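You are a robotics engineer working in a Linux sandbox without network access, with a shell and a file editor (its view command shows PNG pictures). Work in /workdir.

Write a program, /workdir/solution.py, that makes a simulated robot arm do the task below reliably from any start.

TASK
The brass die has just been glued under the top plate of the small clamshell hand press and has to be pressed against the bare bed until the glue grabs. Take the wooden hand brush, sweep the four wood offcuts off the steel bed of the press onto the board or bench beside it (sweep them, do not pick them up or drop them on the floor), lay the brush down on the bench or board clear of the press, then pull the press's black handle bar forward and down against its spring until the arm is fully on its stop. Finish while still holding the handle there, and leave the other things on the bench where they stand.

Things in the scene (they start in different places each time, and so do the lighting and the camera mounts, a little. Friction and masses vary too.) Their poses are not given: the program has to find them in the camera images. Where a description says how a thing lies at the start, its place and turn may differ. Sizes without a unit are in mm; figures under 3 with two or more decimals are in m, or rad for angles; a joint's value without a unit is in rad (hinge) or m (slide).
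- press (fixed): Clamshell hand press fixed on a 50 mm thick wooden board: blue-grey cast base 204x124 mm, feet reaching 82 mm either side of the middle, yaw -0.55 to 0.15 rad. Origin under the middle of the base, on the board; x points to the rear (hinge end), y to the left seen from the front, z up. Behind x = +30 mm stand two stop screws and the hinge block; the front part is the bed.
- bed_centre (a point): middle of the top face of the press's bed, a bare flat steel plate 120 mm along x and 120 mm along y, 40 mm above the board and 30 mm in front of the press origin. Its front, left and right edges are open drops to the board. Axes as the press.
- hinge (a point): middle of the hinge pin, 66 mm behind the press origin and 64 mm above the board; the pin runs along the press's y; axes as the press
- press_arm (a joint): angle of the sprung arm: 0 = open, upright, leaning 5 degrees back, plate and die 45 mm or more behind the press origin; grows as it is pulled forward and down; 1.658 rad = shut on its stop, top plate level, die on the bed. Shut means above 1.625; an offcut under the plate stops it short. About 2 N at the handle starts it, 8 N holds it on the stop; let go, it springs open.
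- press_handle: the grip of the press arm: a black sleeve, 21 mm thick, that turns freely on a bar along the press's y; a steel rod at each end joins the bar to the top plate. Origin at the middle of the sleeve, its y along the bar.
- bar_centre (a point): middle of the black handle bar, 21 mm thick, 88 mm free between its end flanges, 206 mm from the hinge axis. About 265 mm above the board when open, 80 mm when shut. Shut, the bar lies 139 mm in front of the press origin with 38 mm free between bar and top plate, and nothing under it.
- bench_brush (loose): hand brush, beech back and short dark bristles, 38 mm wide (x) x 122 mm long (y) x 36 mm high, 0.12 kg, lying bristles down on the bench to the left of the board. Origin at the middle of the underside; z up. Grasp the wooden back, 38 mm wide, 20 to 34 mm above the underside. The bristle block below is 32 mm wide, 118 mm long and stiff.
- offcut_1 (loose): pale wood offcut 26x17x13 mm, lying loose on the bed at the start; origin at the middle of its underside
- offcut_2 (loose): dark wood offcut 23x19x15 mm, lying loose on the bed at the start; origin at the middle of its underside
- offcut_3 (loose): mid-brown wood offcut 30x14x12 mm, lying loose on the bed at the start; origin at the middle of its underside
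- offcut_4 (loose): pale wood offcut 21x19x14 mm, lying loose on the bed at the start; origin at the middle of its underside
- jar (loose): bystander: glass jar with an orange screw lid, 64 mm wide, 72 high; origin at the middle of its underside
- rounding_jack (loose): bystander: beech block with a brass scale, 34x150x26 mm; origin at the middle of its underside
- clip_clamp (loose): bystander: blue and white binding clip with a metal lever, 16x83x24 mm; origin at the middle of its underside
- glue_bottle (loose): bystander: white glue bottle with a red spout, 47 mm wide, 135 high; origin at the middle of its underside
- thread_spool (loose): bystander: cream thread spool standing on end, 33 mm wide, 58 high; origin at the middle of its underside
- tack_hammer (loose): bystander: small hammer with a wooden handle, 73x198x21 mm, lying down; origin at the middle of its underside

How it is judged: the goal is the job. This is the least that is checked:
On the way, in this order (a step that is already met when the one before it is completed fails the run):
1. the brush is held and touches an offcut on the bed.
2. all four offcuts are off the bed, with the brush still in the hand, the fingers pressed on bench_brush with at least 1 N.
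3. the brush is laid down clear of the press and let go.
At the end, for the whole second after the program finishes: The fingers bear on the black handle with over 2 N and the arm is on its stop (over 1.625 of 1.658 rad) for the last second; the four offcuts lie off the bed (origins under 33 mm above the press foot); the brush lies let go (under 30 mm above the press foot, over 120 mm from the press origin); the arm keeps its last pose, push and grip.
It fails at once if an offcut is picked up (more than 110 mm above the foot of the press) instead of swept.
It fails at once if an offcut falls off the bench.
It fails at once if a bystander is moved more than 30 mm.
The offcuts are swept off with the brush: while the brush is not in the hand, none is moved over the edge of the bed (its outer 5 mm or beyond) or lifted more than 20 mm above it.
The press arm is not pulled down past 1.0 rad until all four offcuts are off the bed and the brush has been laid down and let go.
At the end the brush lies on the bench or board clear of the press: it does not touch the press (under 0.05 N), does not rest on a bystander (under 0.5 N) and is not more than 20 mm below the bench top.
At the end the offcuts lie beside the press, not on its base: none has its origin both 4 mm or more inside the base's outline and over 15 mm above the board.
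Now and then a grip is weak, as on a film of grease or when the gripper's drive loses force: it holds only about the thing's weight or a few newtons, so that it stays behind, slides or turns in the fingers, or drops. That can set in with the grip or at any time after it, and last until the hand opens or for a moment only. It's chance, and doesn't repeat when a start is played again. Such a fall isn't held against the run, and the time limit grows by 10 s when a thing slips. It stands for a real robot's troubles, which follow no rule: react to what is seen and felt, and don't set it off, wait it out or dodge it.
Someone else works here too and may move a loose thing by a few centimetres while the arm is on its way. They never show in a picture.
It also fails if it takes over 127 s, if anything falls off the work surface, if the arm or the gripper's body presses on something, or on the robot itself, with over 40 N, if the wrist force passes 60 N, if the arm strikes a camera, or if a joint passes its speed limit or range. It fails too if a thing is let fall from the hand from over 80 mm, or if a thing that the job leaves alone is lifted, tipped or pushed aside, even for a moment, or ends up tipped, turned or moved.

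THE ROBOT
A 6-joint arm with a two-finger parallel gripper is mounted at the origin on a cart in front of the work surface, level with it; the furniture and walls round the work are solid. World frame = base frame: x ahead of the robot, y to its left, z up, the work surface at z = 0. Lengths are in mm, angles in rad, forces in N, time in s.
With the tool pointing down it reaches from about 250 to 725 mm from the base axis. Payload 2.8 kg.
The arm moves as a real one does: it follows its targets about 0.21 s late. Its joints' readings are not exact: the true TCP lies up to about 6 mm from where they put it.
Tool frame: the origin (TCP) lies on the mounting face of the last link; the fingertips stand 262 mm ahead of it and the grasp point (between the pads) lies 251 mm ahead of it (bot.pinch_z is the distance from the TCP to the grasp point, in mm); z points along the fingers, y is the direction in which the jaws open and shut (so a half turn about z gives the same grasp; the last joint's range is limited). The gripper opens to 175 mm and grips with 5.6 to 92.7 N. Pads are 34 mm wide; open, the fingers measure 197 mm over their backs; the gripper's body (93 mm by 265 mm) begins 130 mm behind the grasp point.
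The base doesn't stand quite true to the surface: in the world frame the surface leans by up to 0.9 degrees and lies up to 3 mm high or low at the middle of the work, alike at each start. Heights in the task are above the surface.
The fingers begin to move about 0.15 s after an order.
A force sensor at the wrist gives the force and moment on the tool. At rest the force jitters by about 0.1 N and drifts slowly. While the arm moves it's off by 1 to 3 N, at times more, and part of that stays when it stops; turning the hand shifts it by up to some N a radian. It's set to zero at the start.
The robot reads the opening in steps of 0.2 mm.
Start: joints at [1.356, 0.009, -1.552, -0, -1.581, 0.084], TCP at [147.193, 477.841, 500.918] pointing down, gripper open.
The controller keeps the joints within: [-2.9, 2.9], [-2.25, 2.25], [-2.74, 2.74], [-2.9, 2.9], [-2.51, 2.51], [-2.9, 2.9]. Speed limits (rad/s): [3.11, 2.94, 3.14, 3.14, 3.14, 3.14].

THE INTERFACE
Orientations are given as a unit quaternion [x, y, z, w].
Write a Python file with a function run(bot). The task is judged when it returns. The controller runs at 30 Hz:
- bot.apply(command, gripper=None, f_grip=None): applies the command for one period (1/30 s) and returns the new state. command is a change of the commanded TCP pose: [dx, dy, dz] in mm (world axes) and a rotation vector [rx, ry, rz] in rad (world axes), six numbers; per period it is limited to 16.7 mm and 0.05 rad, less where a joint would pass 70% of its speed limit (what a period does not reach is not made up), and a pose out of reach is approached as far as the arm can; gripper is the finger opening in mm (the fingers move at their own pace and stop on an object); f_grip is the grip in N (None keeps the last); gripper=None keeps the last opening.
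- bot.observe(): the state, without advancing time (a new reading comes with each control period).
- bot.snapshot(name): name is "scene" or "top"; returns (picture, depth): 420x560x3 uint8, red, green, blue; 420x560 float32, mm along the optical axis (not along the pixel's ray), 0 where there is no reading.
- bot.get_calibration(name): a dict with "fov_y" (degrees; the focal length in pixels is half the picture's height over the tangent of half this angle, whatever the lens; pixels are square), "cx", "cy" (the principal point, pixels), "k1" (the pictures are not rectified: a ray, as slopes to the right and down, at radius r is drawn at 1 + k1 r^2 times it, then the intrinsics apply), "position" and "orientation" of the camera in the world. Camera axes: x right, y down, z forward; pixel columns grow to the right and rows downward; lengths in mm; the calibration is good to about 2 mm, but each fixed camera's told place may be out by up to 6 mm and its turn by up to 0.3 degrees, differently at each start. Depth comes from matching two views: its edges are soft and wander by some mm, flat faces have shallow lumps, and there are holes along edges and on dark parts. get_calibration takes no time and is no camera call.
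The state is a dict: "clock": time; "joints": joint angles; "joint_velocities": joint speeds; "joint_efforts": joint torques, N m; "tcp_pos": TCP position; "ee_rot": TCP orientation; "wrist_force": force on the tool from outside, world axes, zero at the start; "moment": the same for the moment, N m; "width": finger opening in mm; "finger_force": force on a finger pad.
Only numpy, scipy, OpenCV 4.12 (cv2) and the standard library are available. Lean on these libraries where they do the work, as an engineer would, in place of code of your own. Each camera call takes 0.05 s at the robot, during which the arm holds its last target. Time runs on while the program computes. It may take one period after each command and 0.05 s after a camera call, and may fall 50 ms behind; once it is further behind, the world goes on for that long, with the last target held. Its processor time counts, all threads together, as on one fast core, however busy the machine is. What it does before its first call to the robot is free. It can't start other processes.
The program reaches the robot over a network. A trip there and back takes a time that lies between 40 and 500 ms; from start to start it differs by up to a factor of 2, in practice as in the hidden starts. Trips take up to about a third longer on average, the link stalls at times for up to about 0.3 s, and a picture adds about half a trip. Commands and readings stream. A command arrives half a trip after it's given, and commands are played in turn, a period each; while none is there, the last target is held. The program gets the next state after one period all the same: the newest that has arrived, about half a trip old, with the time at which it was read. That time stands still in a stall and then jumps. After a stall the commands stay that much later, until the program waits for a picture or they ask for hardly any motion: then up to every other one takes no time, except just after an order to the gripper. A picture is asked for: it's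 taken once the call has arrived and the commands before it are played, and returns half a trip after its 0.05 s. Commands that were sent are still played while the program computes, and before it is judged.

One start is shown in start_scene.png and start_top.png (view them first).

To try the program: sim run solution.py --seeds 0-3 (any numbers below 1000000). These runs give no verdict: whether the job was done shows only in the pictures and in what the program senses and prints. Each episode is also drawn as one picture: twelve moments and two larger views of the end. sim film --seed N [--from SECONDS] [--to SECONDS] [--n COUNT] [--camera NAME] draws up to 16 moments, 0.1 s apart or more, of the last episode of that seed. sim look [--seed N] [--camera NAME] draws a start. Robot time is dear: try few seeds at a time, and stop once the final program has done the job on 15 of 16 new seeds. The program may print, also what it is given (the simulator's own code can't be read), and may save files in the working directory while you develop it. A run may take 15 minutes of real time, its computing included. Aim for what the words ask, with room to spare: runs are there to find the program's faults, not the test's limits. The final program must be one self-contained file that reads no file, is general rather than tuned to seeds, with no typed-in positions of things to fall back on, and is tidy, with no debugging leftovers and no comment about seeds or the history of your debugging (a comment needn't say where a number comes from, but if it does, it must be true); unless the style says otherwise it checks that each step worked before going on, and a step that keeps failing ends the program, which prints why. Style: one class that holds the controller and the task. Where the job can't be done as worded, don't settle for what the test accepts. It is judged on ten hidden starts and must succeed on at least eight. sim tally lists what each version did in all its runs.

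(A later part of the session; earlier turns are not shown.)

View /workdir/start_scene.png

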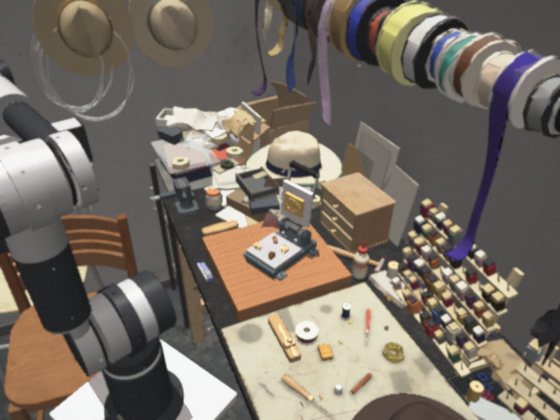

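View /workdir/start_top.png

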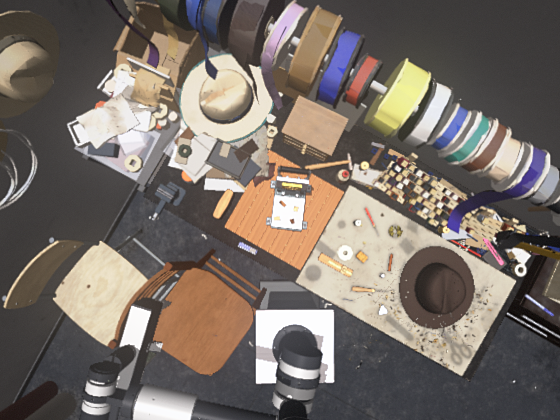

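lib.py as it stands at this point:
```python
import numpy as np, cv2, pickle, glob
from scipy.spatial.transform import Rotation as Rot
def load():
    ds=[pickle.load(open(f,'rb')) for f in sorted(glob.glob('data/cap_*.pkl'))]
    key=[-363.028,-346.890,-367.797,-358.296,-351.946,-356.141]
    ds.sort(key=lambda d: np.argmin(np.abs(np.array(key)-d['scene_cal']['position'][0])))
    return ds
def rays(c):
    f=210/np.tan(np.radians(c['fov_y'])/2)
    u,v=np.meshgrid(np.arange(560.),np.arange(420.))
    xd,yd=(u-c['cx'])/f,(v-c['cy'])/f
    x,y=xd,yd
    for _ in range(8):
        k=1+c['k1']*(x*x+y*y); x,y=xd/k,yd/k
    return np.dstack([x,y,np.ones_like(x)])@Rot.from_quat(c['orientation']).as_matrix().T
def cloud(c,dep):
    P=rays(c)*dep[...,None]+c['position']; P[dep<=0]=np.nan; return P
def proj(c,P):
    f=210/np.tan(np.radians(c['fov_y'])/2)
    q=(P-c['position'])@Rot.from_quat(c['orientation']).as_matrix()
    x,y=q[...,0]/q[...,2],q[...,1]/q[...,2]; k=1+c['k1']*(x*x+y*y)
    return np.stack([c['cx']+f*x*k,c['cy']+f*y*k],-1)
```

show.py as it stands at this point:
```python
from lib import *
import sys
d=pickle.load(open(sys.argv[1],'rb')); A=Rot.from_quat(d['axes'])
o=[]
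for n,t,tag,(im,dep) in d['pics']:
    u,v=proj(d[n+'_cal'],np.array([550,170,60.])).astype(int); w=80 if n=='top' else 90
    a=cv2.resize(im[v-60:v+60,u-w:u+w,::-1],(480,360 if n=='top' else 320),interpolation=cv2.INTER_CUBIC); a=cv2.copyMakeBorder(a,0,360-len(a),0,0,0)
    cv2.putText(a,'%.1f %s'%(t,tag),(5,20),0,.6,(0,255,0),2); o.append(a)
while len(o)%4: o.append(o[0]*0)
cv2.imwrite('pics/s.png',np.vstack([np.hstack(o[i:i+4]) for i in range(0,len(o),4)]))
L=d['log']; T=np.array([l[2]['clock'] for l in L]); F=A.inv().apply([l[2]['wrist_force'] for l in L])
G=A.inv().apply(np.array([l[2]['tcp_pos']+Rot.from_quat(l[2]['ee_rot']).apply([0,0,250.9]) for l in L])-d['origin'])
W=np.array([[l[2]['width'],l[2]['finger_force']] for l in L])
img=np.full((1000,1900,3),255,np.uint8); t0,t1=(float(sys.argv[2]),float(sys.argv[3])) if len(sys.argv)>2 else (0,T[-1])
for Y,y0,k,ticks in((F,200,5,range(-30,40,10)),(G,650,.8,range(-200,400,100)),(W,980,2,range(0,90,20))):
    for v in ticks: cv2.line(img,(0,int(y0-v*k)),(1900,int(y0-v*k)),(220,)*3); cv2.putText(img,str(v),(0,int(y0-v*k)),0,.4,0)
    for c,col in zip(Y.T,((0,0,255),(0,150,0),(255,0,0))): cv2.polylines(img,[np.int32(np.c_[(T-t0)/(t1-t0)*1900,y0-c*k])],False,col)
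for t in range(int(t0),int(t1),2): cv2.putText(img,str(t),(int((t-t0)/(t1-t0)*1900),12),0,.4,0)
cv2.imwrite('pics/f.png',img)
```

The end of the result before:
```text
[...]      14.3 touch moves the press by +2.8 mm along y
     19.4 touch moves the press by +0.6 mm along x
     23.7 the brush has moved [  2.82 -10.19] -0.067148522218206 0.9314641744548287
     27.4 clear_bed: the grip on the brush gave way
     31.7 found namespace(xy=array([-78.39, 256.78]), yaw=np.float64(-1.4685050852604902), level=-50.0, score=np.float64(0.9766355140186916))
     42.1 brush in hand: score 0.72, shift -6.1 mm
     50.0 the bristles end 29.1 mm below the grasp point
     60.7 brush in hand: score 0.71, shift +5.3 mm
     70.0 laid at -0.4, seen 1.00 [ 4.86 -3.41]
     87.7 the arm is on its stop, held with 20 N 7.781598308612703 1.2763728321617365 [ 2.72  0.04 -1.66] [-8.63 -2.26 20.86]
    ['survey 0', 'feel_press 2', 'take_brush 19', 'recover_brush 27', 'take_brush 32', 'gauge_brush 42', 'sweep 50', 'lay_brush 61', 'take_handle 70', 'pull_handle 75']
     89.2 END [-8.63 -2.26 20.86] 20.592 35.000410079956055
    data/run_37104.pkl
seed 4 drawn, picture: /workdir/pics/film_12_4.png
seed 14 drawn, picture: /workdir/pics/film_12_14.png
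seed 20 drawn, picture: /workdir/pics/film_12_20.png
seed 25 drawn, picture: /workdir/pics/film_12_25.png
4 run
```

```bash
cd /workdir; cat > dump.py <<'E'
from lib import *
import sys
np.set_printoptions(precision=1,suppress=True,linewidth=200)
d=pickle.load(open(sys.argv[1],'rb')); A=Rot.from_quat(d['axes']); a,b,k=float(sys.argv[2]),float(sys.argv[3]),int(sys.argv[4])
for tag,c,s in d['log'][::k]:
    if a<=s['clock']<=b:
        z=Rot.from_quat(s['ee_rot']).apply([0,0,250.9])
        print('%.2f'%s['clock'],tag,A.inv().apply(s['tcp_pos']+z-d['origin']),A.inv().apply(c-s['tcp_pos']),A.inv().apply(s['wrist_force']),A.inv().apply(s['moment'])*10,'%.1f %.1f'%(s['width'],s['finger_force']))
E
python3 dump.py data/run_35194.pkl 33 38 5; python3 dump.py data/run_35194.pkl 122 125 4;echo; python3 dump.py data/run_37104.pkl 26 29 3; echo; python3 dump.py data/run_35740.pkl 69 84 8; python3 show.py data/run_35740.pkl; sim film --seed 4 --from 34 --to 37 --n 4 --camera top
```

View /workdir/pics/s.png

View /workdir/pics/f.png

```text
33.04 sweep [-38.6 -74.   96.6] [  3.4 132.2  -1.6] [-0.8  2.2 -1.2] [-0.3  0.7 -0.4] 37.8 15.0
33.23 sweep [-37.  -29.4  97. ] [  2.1 101.8  -2. ] [-0.5  3.3 -0.7] [ 0.7  0.5 -0.5] 37.8 15.0
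33.33 sweep [-36.2  -3.1  96.8] [ 1.2 75.5 -6.7] [-0.3  4.1 -0.6] [ 1.3  0.6 -0.5] 37.8 15.0
33.56 sweep [-35.3  48.   95.7] [ 0.1 24.3 -8.8] [-1.9  5.2 -1.3] [ 2.5  0.4 -0.4] 37.8 15.0
33.72 sweep [-35.4  66.1  94.2] [ 0.   6.1 -7.3] [-0.6  5.3 -0.1] [ 2.4  0.5 -0.3] 37.8 15.0
33.81 sweep [-35.7  69.1  92.5] [ 0.2  2.9 -5.6] [-1.2  4.9 -0.8] [ 1.7  0.5 -0.4] 37.8 15.0
33.84 sweep [-36.   69.3  91.7] [ 0.3  2.5 -4.8] [-0.9  4.8 -1.1] [ 1.6  0.4 -0.4] 37.8 15.0
34.22 sweep [-35.2  71.4  87.9] [ 0.   0.5 -1. ] [-0.8  3.9 -1. ] [ 1.1  0.5 -0.5] 37.8 15.0
34.34 sweep [-35.1  71.7  87.7] [ 0.   0.2 -0.8] [-1.   3.9 -1.1] [ 1.   0.5 -0.5] 37.8 15.0
34.53 sweep [-35.   71.9  87.6] [ 0.   0.  -1.5] [-1.1  3.9 -1.2] [ 1.   0.5 -0.4] 37.8 15.0
34.73 sweep [-35.   72.   87.5] [ 0.  -0.  -2.4] [-1.1  3.9 -1.1] [ 1.   0.6 -0.4] 37.8 15.0
34.90 sweep [-34.9  72.1  87.4] [-0.  -0.1 -3.4] [-1.1  3.7 -1.2] [ 1.   0.5 -0.5] 37.8 15.0
35.02 sweep [-34.8  72.4  87.3] [-0.1 -0.2 -3.7] [-1.   4.  -1.1] [ 1.   0.6 -0.4] 37.8 15.0
35.13 sweep [-34.5  72.7  87.1] [-0.2 -0.3 -3.7] [-1.2  3.9 -1.1] [ 1.   0.6 -0.5] 37.8 15.0
35.39 sweep [-34.5  72.7  85.6] [-0.2 -0.3 -2.8] [-1.1  3.6 -1.2] [ 0.8  0.5 -0.4] 37.8 15.0
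35.55 sweep [-34.8  72.2  84.5] [-0.1 -0.1 -2.7] [-1.3  3.8 -1.2] [ 1.   0.7 -0.5] 37.8 15.0
35.67 sweep [-34.9  72.2  84.2] [-0.  -0.1 -3.3] [-1.3  3.9 -1.2] [ 1.   0.6 -0.5] 37.8 15.0
35.87 sweep [-34.9  72.1  83.4] [-0.  -0.1 -3.3] [-1.3  3.8 -1. ] [ 1.1  0.8 -0.4] 37.8 15.0
36.04 sweep [-35.   72.   82.4] [ 0.  -0.  -3.4] [-0.9  4.2 -1.1] [ 1.1  0.5 -0.5] 37.8 15.0
36.23 sweep [-35.   72.   81.5] [ 0.  -0.  -3.4] [-1.   4.4 -1.3] [ 1.2  0.5 -0.5] 37.8 15.0
36.39 sweep [-35.   72.   80.7] [ 0.  -0.  -3.5] [-1.   4.1 -1.1] [ 1.   0.5 -0.5] 37.8 15.0
36.55 sweep [-35.   72.   79.9] [ 0.  -0.  -3.5] [-1.   4.1 -1.2] [ 1.1  0.6 -0.3] 37.8 15.0
36.71 sweep [-35.   72.   78.9] [ 0.  -0.  -3.5] [-1.   3.9 -1.3] [ 1.   0.6 -0.4] 37.8 15.0
36.89 sweep [-35.  72.  78.] [ 0.  -0.  -3.4] [-0.9  4.1 -1.2] [ 1.1  0.5 -0.5] 37.8 15.0
37.06 sweep [-35.   72.1  77.7] [ 0.  -0.  -3.7] [-2.4  2.4  6.3] [-1.7  3.5 -0.2] 37.8 19.7
37.17 sweep [-34.9  72.1  77.6] [ 0.  -0.   6.9] [-3.7  1.5 11. ] [-2.6  6.9  0. ] 37.8 22.5
37.27 recover_brush [-34.9  72.1  77.5] [ 0.  -0.  17.5] [-4.6  0.6 14.6] [-4.   8.7  0.1] 37.8 24.6
37.54 recover_brush [-34.9  72.2  77.4] [ 0.  -0.  17.6] [-5.4 -0.1 16.7] [-6.2 10.6  0.3] 37.8 26.4
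37.65 recover_brush [-35.   72.1  77.8] [ 0.  -0.  17.2] [-2.2  3.4  2.9] [-0.1  3.6 -0.1] 37.8 17.5
37.88 recover_brush [-35.3  71.4  85.7] [-0.1 -0.2  9.3] [-1.3  3.8 -1.1] [ 1.1  0.6 -0.4] 37.8 15.0
122.03 take_brush [-208.7  231.2   25.4] [ -0.   -0.  -27.6] [-1.1  4.3  0.2] [ 1.2  0.6 -0.5] 70.0 0.0
122.15 take_brush [-208.6  231.4   23.2] [ -0.   -0.1 -37.4] [-1.  4.  1.] [ 1.1  0.6 -0.5] 70.0 0.0
122.24 take_brush [-208.7  231.4   19.1] [  0.   -0.1 -41. ] [-1.1  4.1  0.7] [ 1.1  0.5 -0.5] 70.0 0.0
122.43 take_brush [-208.8  231.2    4.8] [  0.1  -0.1 -27.8] [-0.9  3.9  0. ] [ 1.1  0.5 -0.4] 70.0 0.0
122.56 take_brush [-208.7  231.    -6.3] [ -0.    0.  -16.7] [-1.1  3.9  0.5] [ 1.1  0.5 -0.4] 70.0 0.0
122.69 take_brush [-208.8  230.7  -16. ] [-0.   0.1 -7. ] [-0.9  3.8 -1.1] [ 1.   0.5 -0.4] 70.0 0.0
122.83 take_brush [-208.8  230.8  -20.6] [-0.   0.1 -2.4] [-1.1  3.7 -0.5] [ 1.   0.5 -0.4] 70.0 0.0
122.95 take_brush [-208.7  231.2  -21.5] [-0.  -0.  -1.5] [-1.   3.6  0.3] [ 1.   0.5 -0.4] 59.7 0.0
123.11 take_brush [-208.6  231.4  -21.7] [-0.1 -0.1 -1.3] [-1.   3.2  2.1] [-0.4  0.8 -0.3] 37.8 15.0
123.20 take_brush [-208.6  231.4  -21.8] [-0.1 -0.1 -1.2] [-1.   3.2  2. ] [-0.5  0.6 -0.4] 37.8 15.0
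123.36  [-208.6  231.3  -22.3] [-0.  -0.1 -0.1] [-1.   4.1  0.5] [ 2.   0.5 -0.4] 37.9 5.0
123.49  [-208.6  231.3  -22.5] [-0.  -0.1  1.8] [-0.9  4.1  0.4] [ 2.2  0.5 -0.4] 37.9 4.9
123.61  [-208.6  231.3  -22.5] [-0.  -0.1  1.8] [-0.9  4.1  0.4] [ 2.1  0.4 -0.3] 37.9 4.9
123.78  [-208.6  231.3  -22.5] [-0.  -0.1  1.8] [-0.9  4.1  0.4] [ 2.2  0.4 -0.5] 37.9 4.9
123.90  [-208.6  231.3  -22.5] [-0.  -0.1  1.8] [-0.9  4.2  0.5] [ 2.2  0.4 -0.4] 37.9 4.9
123.98  [-208.6  231.3  -22.5] [-0.  -0.1  1.8] [-0.6  4.3  0.1] [ 2.4  0.2 -0.5] 37.9 4.9
124.18  [-208.9  230.2  -22.5] [0.1 0.3 1.8] [-0.7  4.3  0.1] [ 2.1  0.2 -0.5] 37.9 4.9
124.31  [-209.   230.   -22.3] [0.1 0.4 1.6] [-1.   3.7 -0.3] [ 0.5  0.6 -0.5] 37.9 4.9
124.43  [-208.9  230.5  -21.3] [0.  0.2 0.7] [-0.7  4.2 -0.4] [ 0.6  0.5 -0.5] 37.9 4.9
124.57  [-208.7  230.9  -20.5] [-0.   0.1 -0.1] [-0.9  3.9 -0.5] [ 0.5  0.4 -0.4] 37.9 4.9
124.67  [-208.7  231.   -20.3] [-0.   0.1 -0.4] [-0.5  3.9 -0.7] [ 0.5  0.4 -0.5] 37.9 4.9
124.81  [-208.7  231.1  -20.2] [-0.   0.  -0.5] [-0.8  3.7 -0.6] [ 0.6  0.4 -0.5] 37.9 4.9

26.09 take_brush [-70.9 254.8  25.6] [ -0.   -0.  -27.9] [0.1 0.8 0.3] [-0.3  0.2 -0.2] 70.0 0.0
26.19 take_brush [-70.8 254.9  25.4] [ -0.1  -0.  -36.9] [-0.1  0.7  0.5] [-0.2  0.3 -0. ] 70.0 0.0
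26.29 take_brush [-70.6 255.3  24.1] [ -0.   -0.  -42.9] [0.1 0.8 0.8] [-0.2  0.3 -0.1] 70.0 0.0
26.32 take_brush [-70.4 255.5  23.4] [ -0.   -0.  -46.1] [-0.1  0.9  1.2] [-0.4  0.3 -0.1] 70.0 0.0
26.43 take_brush [-70.2 255.8  18.4] [ -0.   -0.1 -41.4] [-0.3  0.9  1.5] [-0.1  0.4 -0.1] 70.0 0.0
26.57 take_brush [-70.7 255.2   5. ] [  0.   -0.1 -28. ] [ 0.1  0.7 -0.1] [-0.2  0.4  0. ] 70.0 0.0
26.62 take_brush [-70.8 254.9  -0.9] [ -0.    0.  -22.1] [ 0.1  0.8 -0.3] [-0.3  0.3 -0.1] 70.0 0.0
26.68 take_brush [-70.9 254.7  -5.7] [ -0.    0.1 -17.3] [-0.2  0.3 -0.1] [-0.1  0.3 -0.1] 70.0 0.0
26.77 take_brush [-71.  254.5 -13.7] [-0.   0.1 -9.3] [0.3 0.6 0.2] [-0.2  0.4 -0.1] 70.0 0.0
26.98 take_brush [-71.  254.6 -20.9] [-0.   0.  -2.1] [0.1 0.4 0.3] [-0.3  0.2 -0.2] 67.1 0.0
27.07 take_brush [-70.8 254.9 -21.5] [-0.1 -0.  -1.5] [1.1 0.3 0.5] [-0.6 -0.5 -0.1] 46.6 0.0
27.19 take_brush [-70.7 255.  -21.6] [-0.1 -0.1 -1.4] [0.  0.2 2.8] [-1.5  1.4 -0. ] 37.8 15.0
27.27 take_brush [-70.7 255.  -21.6] [-0.1 -0.1 -1.4] [-0.1 -0.   4.1] [-2.   1.8 -0. ] 37.8 15.0
27.37  [-70.7 255.  -21.9] [-0.1 -0.1 -0.5] [0.6 1.  0.7] [-0.1 -0.5 -0.1] 37.9 4.9
27.49 recover_brush [-70.9 254.8 -22.5] [-0.1 -0.   1.8] [0.6 0.8 0.5] [ 0.  -0.6 -0.2] 37.9 4.3
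27.59 recover_brush [-70.9 254.8 -22.5] [-0.1 -0.   1.8] [0.6 0.7 0.5] [-0.  -0.5 -0. ] 37.9 4.3
27.69 recover_brush [-70.9 254.8 -22.5] [-0.1 -0.   1.8] [0.6 0.8 0.5] [-0.  -0.5  0. ] 37.9 4.3
27.77 recover_brush [-70.9 254.8 -22.5] [-0.1 -0.   1.8] [0.7 0.7 0.5] [ 0.1 -0.5 -0.1] 37.9 4.3
27.87 recover_brush [-70.9 254.8 -22.5] [-0.1 -0.   1.8] [0.6 0.7 0.5] [ 0.  -0.5 -0.1] 37.9 4.3
27.98 recover_brush [-70.9 254.8 -22.5] [-0.1 -0.   2.5] [0.7 0.8 0.4] [ 0.  -0.5 -0.1] 37.9 4.3
28.09 recover_brush [-71.1 254.4 -22.5] [0.  0.1 2.5] [0.1 0.8 0.6] [ 0.3 -0.2 -0.1] 37.9 4.3
28.19 recover_brush [-71.4 254.  -22.5] [0.1 0.3 2.5] [-0.1  0.7  0.3] [ 0.4 -0.4 -0.1] 37.9 4.3
28.26 recover_brush [-71.5 253.8 -22.5] [0.2 0.3 2.5] [-0.2  0.9  0.4] [ 0.3 -0.3 -0.1] 37.9 4.3
28.36 recover_brush [-71.5 253.8 -22.3] [0.2 0.3 2.3] [-0.3  0.5 -0.1] [-0.3  0.3 -0.1] 37.9 4.3
28.48 recover_brush [-71.3 254.2 -21.2] [0.1 0.2 1.2] [ 0.   0.5 -0.1] [-0.4  0.5 -0. ] 37.9 4.3
28.53 recover_brush [-71.2 254.3 -20.7] [0.  0.1 0.7] [ 0.1  0.6 -0.3] [-0.3  0.5 -0.1] 37.9 4.3
28.62 recover_brush [-71.  254.6 -20. ] [-0.   0.1 -0. ] [-0.1  0.6  0.4] [ 0.   0.3 -0.1] 46.3 0.0
28.79 recover_brush [-70.9 254.7 -19.5] [-0.1  0.  -0.5] [0.2 0.7 0.1] [-0.3  0.3 -0.1] 53.8 0.0
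28.89 recover_brush [-70.9 254.7 -19.5] [-0.1  0.   4.9] [0.2 0.8 0.2] [-0.3  0.3 -0.1] 54.0 0.0
28.99 recover_brush [-70.9 254.7 -19.4] [-0.1  0.  19.5] [0.1 0.8 0.2] [-0.2  0.1  0. ] 54.0 0.0

69.16 pull_handle [-133.     1.7   84.9] [ 0.3  0.2 -3.1] [ 1.  -0.4  7.7] [ 0.1 -1.1 -0.8] 20.6 35.0
69.38 pull_handle [-133.     1.7   84.9] [ 0.2  0.2 -3.8] [ 0.5 -0.7  7.8] [-0.7 -0.1 -1. ] 20.6 35.0
69.70 pull_handle [-133.     1.7   84.9] [ 0.2  0.2 -4.6] [ 0.  -1.   7.9] [-1.2  1.1 -1.3] 20.6 35.0
69.96 pull_handle [-133.1    1.7   84.3] [ 0.1  0.2 -4.8] [ 0.1 -1.1  7.7] [-1.3  0.7 -1.6] 20.6 35.0
70.17 pull_handle [-133.2    1.7   83.6] [ 0.1  0.2 -4.9] [ 0.5 -0.9  7.9] [-1.8  0.  -1.8] 20.6 35.0
70.51 pull_handle [-133.3    1.7   82.4] [ 0.   0.2 -4.6] [-0.1  0.2  7.8] [ 0.2  1.  -0.8] 20.6 35.0
70.68 pull_handle [-133.3    1.7   81.8] [ 0.   0.2 -4.8] [ 0.4 -0.4  7.7] [-0.3  0.2 -1. ] 20.6 35.0
71.04 pull_handle [-133.5    1.7   80.6] [-0.   0.2 -4.4] [0.2 0.  7.6] [ 1.2  0.9 -0.3] 20.6 35.0
71.23 pull_handle [-133.5    1.7   80.1] [ 0.   0.2 -4.7] [-0.4  0.2  7.8] [ 1.5  1.6 -0.1] 20.6 35.0
71.53 pull_handle [-133.6    1.7   79.2] [ 0.   0.2 -4.5] [-0.3  0.5  7.8] [1.6 1.7 0. ] 20.6 35.0
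71.84 pull_handle [-133.7    1.7   78.3] [ 0.   0.2 -4.4] [-1.   1.   8.9] [2.1 2.4 0.4] 20.6 35.0
72.05 pull_handle [-133.7    1.7   77.9] [-0.   0.3 -4.9] [-3.7  1.  11.8] [2.5 5.1 0.6] 20.6 35.0
72.32 pull_handle [-133.7    1.7   77.5] [ 0.3  0.2 -0.8] [-6.5  0.6 15.8] [1.9 7.3 0.3] 20.6 35.0
72.64 pull_handle [-133.7    1.7   77.1] [ 0.3  0.2 -0.4] [-8.8  0.1 19.4] [1.2 9.3 0.1] 20.6 35.0
72.86 pull_handle [-133.6    1.7   77.7] [ 0.2  0.2 -0.9] [-8.7  0.2 14.1] [ 1.1 14.7  0.1] 20.6 35.0
73.16 pull_handle [-133.6    1.7   77.9] [ 0.2  0.2 -1.3] [-7.   1.  12.4] [ 3.3 13.1  1. ] 20.6 35.0
73.42 pull_handle [-133.6    1.7   77.9] [ 0.1  0.2 -1.4] [-6.7  1.2 12.2] [ 3.6 12.4  1.2] 20.6 35.0
73.71 pull_handle [-133.6    1.7   77.9] [ 0.1  0.3 -1.5] [-6.7  1.3 12.3] [ 3.6 12.4  1.2] 20.6 35.0
73.97 pull_handle [-133.6    1.7   77.9] [ 0.1  0.3 -1.7] [-6.7  1.2 12.3] [ 3.6 12.3  1.1] 20.6 35.0
74.20 pull_handle [-133.6    1.7   77.9] [ 0.1  0.3 -1.8] [-6.8  1.2 12.2] [ 3.7 12.4  1.2] 20.6 35.0
74.50 pull_handle [-133.6    1.7   77.9] [ 0.1  0.3 -1.9] [-6.7  1.2 12.2] [ 3.7 12.4  1. ] 20.6 35.0
74.77 pull_handle [-133.6    1.7   77.9] [ 0.1  0.3 -2.1] [-6.7  1.3 12.2] [ 3.6 12.4  1.2] 20.6 35.0
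75.03 pull_handle [-133.6    1.7   77.9] [ 0.1  0.3 -2.2] [-6.7  1.2 12.2] [ 3.7 12.4  1.1] 20.6 35.0
75.24 pull_handle [-133.6    1.7   77.9] [ 0.1  0.3 -2.3] [-6.7  1.3 12.2] [ 3.6 12.4  1.1] 20.6 35.0
75.56 pull_handle [-133.6    1.7   77.9] [ 0.1  0.3 -2.5] [-6.6  0.8 12.1] [ 2.6 11.9  0.7] 20.6 35.0
75.84 pull_handle [-133.6    1.7   77.9] [ 0.1  0.2 -2.6] [-5.9 -0.4 12.2] [-0.5 10.5 -0.9] 20.6 35.0
76.09 pull_handle [-133.6    1.7   77.9] [ 0.1  0.2 -2.7] [-5.9 -0.4 12.1] [-0.5 10.6 -0.9] 20.6 35.0
76.35 pull_handle [-133.6    1.7   77.9] [ 0.1  0.2 -2.8] [-6.  -0.3 12.2] [-0.6 10.5 -0.9] 20.6 35.0
76.64 pull_handle [-133.6    1.7   77.9] [ 0.   0.2 -3. ] [-5.9 -0.4 12.3] [-0.5 10.5 -1. ] 20.6 35.0
76.91 pull_handle [-133.6    1.7   77.9] [ 0.   0.2 -3.1] [-6.  -0.4 12.2] [-0.5 10.5 -0.9] 20.6 35.0
77.15 pull_handle [-133.6    1.7   77.9] [ 0.   0.2 -3.2] [-6.  -0.4 12.2] [-0.5 10.5 -0.9] 20.6 35.0
77.39 pull_handle [-133.6    1.7   77.9] [ 0.   0.2 -3.4] [-6.  -0.4 12.2] [-0.6 10.5 -0.9] 20.6 35.0
77.70 pull_handle [-133.7    1.7   77.9] [ 0.   0.2 -3.4] [-5.   0.1 12.6] [ 0.9  7.7 -0.4] 20.6 35.0
77.92 pull_handle [-133.7    1.7   77.8] [ 0.1  0.2 -3.5] [-4.2  0.3 12.8] [1.6 5.4 0. ] 20.6 35.0
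78.22 pull_handle [-133.7    1.7   77.8] [ 0.1  0.2 -3.6] [-3.7  0.8 12.9] [2.4 3.6 0.4] 20.6 35.0
78.50 pull_handle [-133.7    1.7   77.7] [ 0.1  0.2 -3.6] [-4.3  0.6 13.7] [1.8 3.9 0.2] 20.6 35.0
78.78 pull_handle [-133.7    1.7   77.7] [ 0.1  0.2 -3.6] [-4.9  0.2 14.3] [ 1.   4.8 -0.1] 20.6 35.0
79.04 recover_handle [-133.7    1.7   77.6] [ 0.1  0.2 -3.6] [-5.1  0.  14.9] [ 0.5  5.2 -0.3] 20.6 35.0
79.20 recover_handle [-133.7    1.7   77.6] [0.3 0.  0.3] [-5.4 -0.1 15.3] [ 0.3  5.2 -0.4] 20.6 35.0
79.57 recover_handle [-131.8    1.8   78.1] [ 0.1 -0.5  9.3] [11.8 -1.7  5.2] [ -3.5 -22.6  -2.6] 37.1 6.3
79.84 recover_handle [-131.4    1.8   80.8] [ 0.5 -1.  17. ] [11.4 -4.6  5. ] [ -9.1 -22.4  -6. ] 37.1 6.3
79.97 recover_handle [-130.9    1.8   85. ] [ 0.8 -1.4 20.6] [11.8 -3.7  4.9] [ -7.4 -21.6  -5.1] 37.1 6.1
80.37 recover_handle [-129.4    1.8   99.9] [ 0.3 -1.   7.7] [10.2 -0.8  4.9] [ -1.  -19.   -1.8] 37.1 5.5
80.62 recover_handle [-129.4    1.8  103.8] [ 0.1 -0.9  3.8] [10.2  0.9  4.4] [  1.5 -18.2  -0.2] 37.1 5.4
80.86 recover_handle [-129.     1.8  108.8] [-0.2 -0.7 -1.2] [11.   1.1  4. ] [  3.2 -19.3   0.7] 37.1 5.5
81.17 pull_handle [-128.8    1.8  110.4] [-0.3 -0.7 -2.8] [11.6  1.4  3.3] [  3.7 -21.    0.9] 37.1 5.9
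81.43 recover_handle [-128.8    1.8  110.5] [-0.1 -0.6 -2.5] [11.6  1.4  3.3] [  3.7 -21.1   1.1] 37.1 5.9
81.68 recover_handle [-128.5    1.8  110.9] [ 0.9 -0.7  2. ] [17.2  1.6  3. ] [  4.2 -35.5   0.1] 20.6 35.0
81.95 recover_handle [-128.9    1.8  111.2] [ 0.8 -0.7  1.5] [11.7 -0.1  3.2] [ -0.4 -21.8  -1.2] 37.0 6.1
82.19 recover_handle [-127.6    1.7  115.1] [-0.2 -0.7 -2.2] [12.   1.6  3. ] [  3.8 -21.5   1.1] 37.1 6.0
82.42 pull_handle [-127.5    1.7  115.6] [-0.3 -0.6 -2.7] [11.9  1.2  2.9] [  4.1 -21.4   1.4] 37.1 6.0
82.77 recover_handle [-127.5    1.7  115.6] [-0.1 -0.5 -2.8] [11.8  1.3  2.9] [  3.9 -21.2   1.5] 37.1 6.0
83.04 recover_handle [-127.3    1.8  116. ] [ 1.1 -0.7  2. ] [17.6  1.   2.1] [  2.9 -35.4  -0.5] 20.6 35.0
83.29 recover_handle [-128.2    1.8  115.5] [ 1.2 -0.7  2.3] [9.5 1.1 3.4] [  3.  -16.8   0.9] 36.7 5.1
83.53 recover_handle [-126.6    1.7  119.4] [ 0.1 -0.7 -1.5] [10.6  2.1  3.4] [  4.4 -18.7   1.5] 37.1 5.4
83.82 pull_handle [-126.5    1.7  120.5] [-0.1 -0.6 -2.6] [9.9 2.2 3.6] [  4.8 -17.3   1.9] 37.1 5.1
picture: /workdir/pics/part_1_4.png
```

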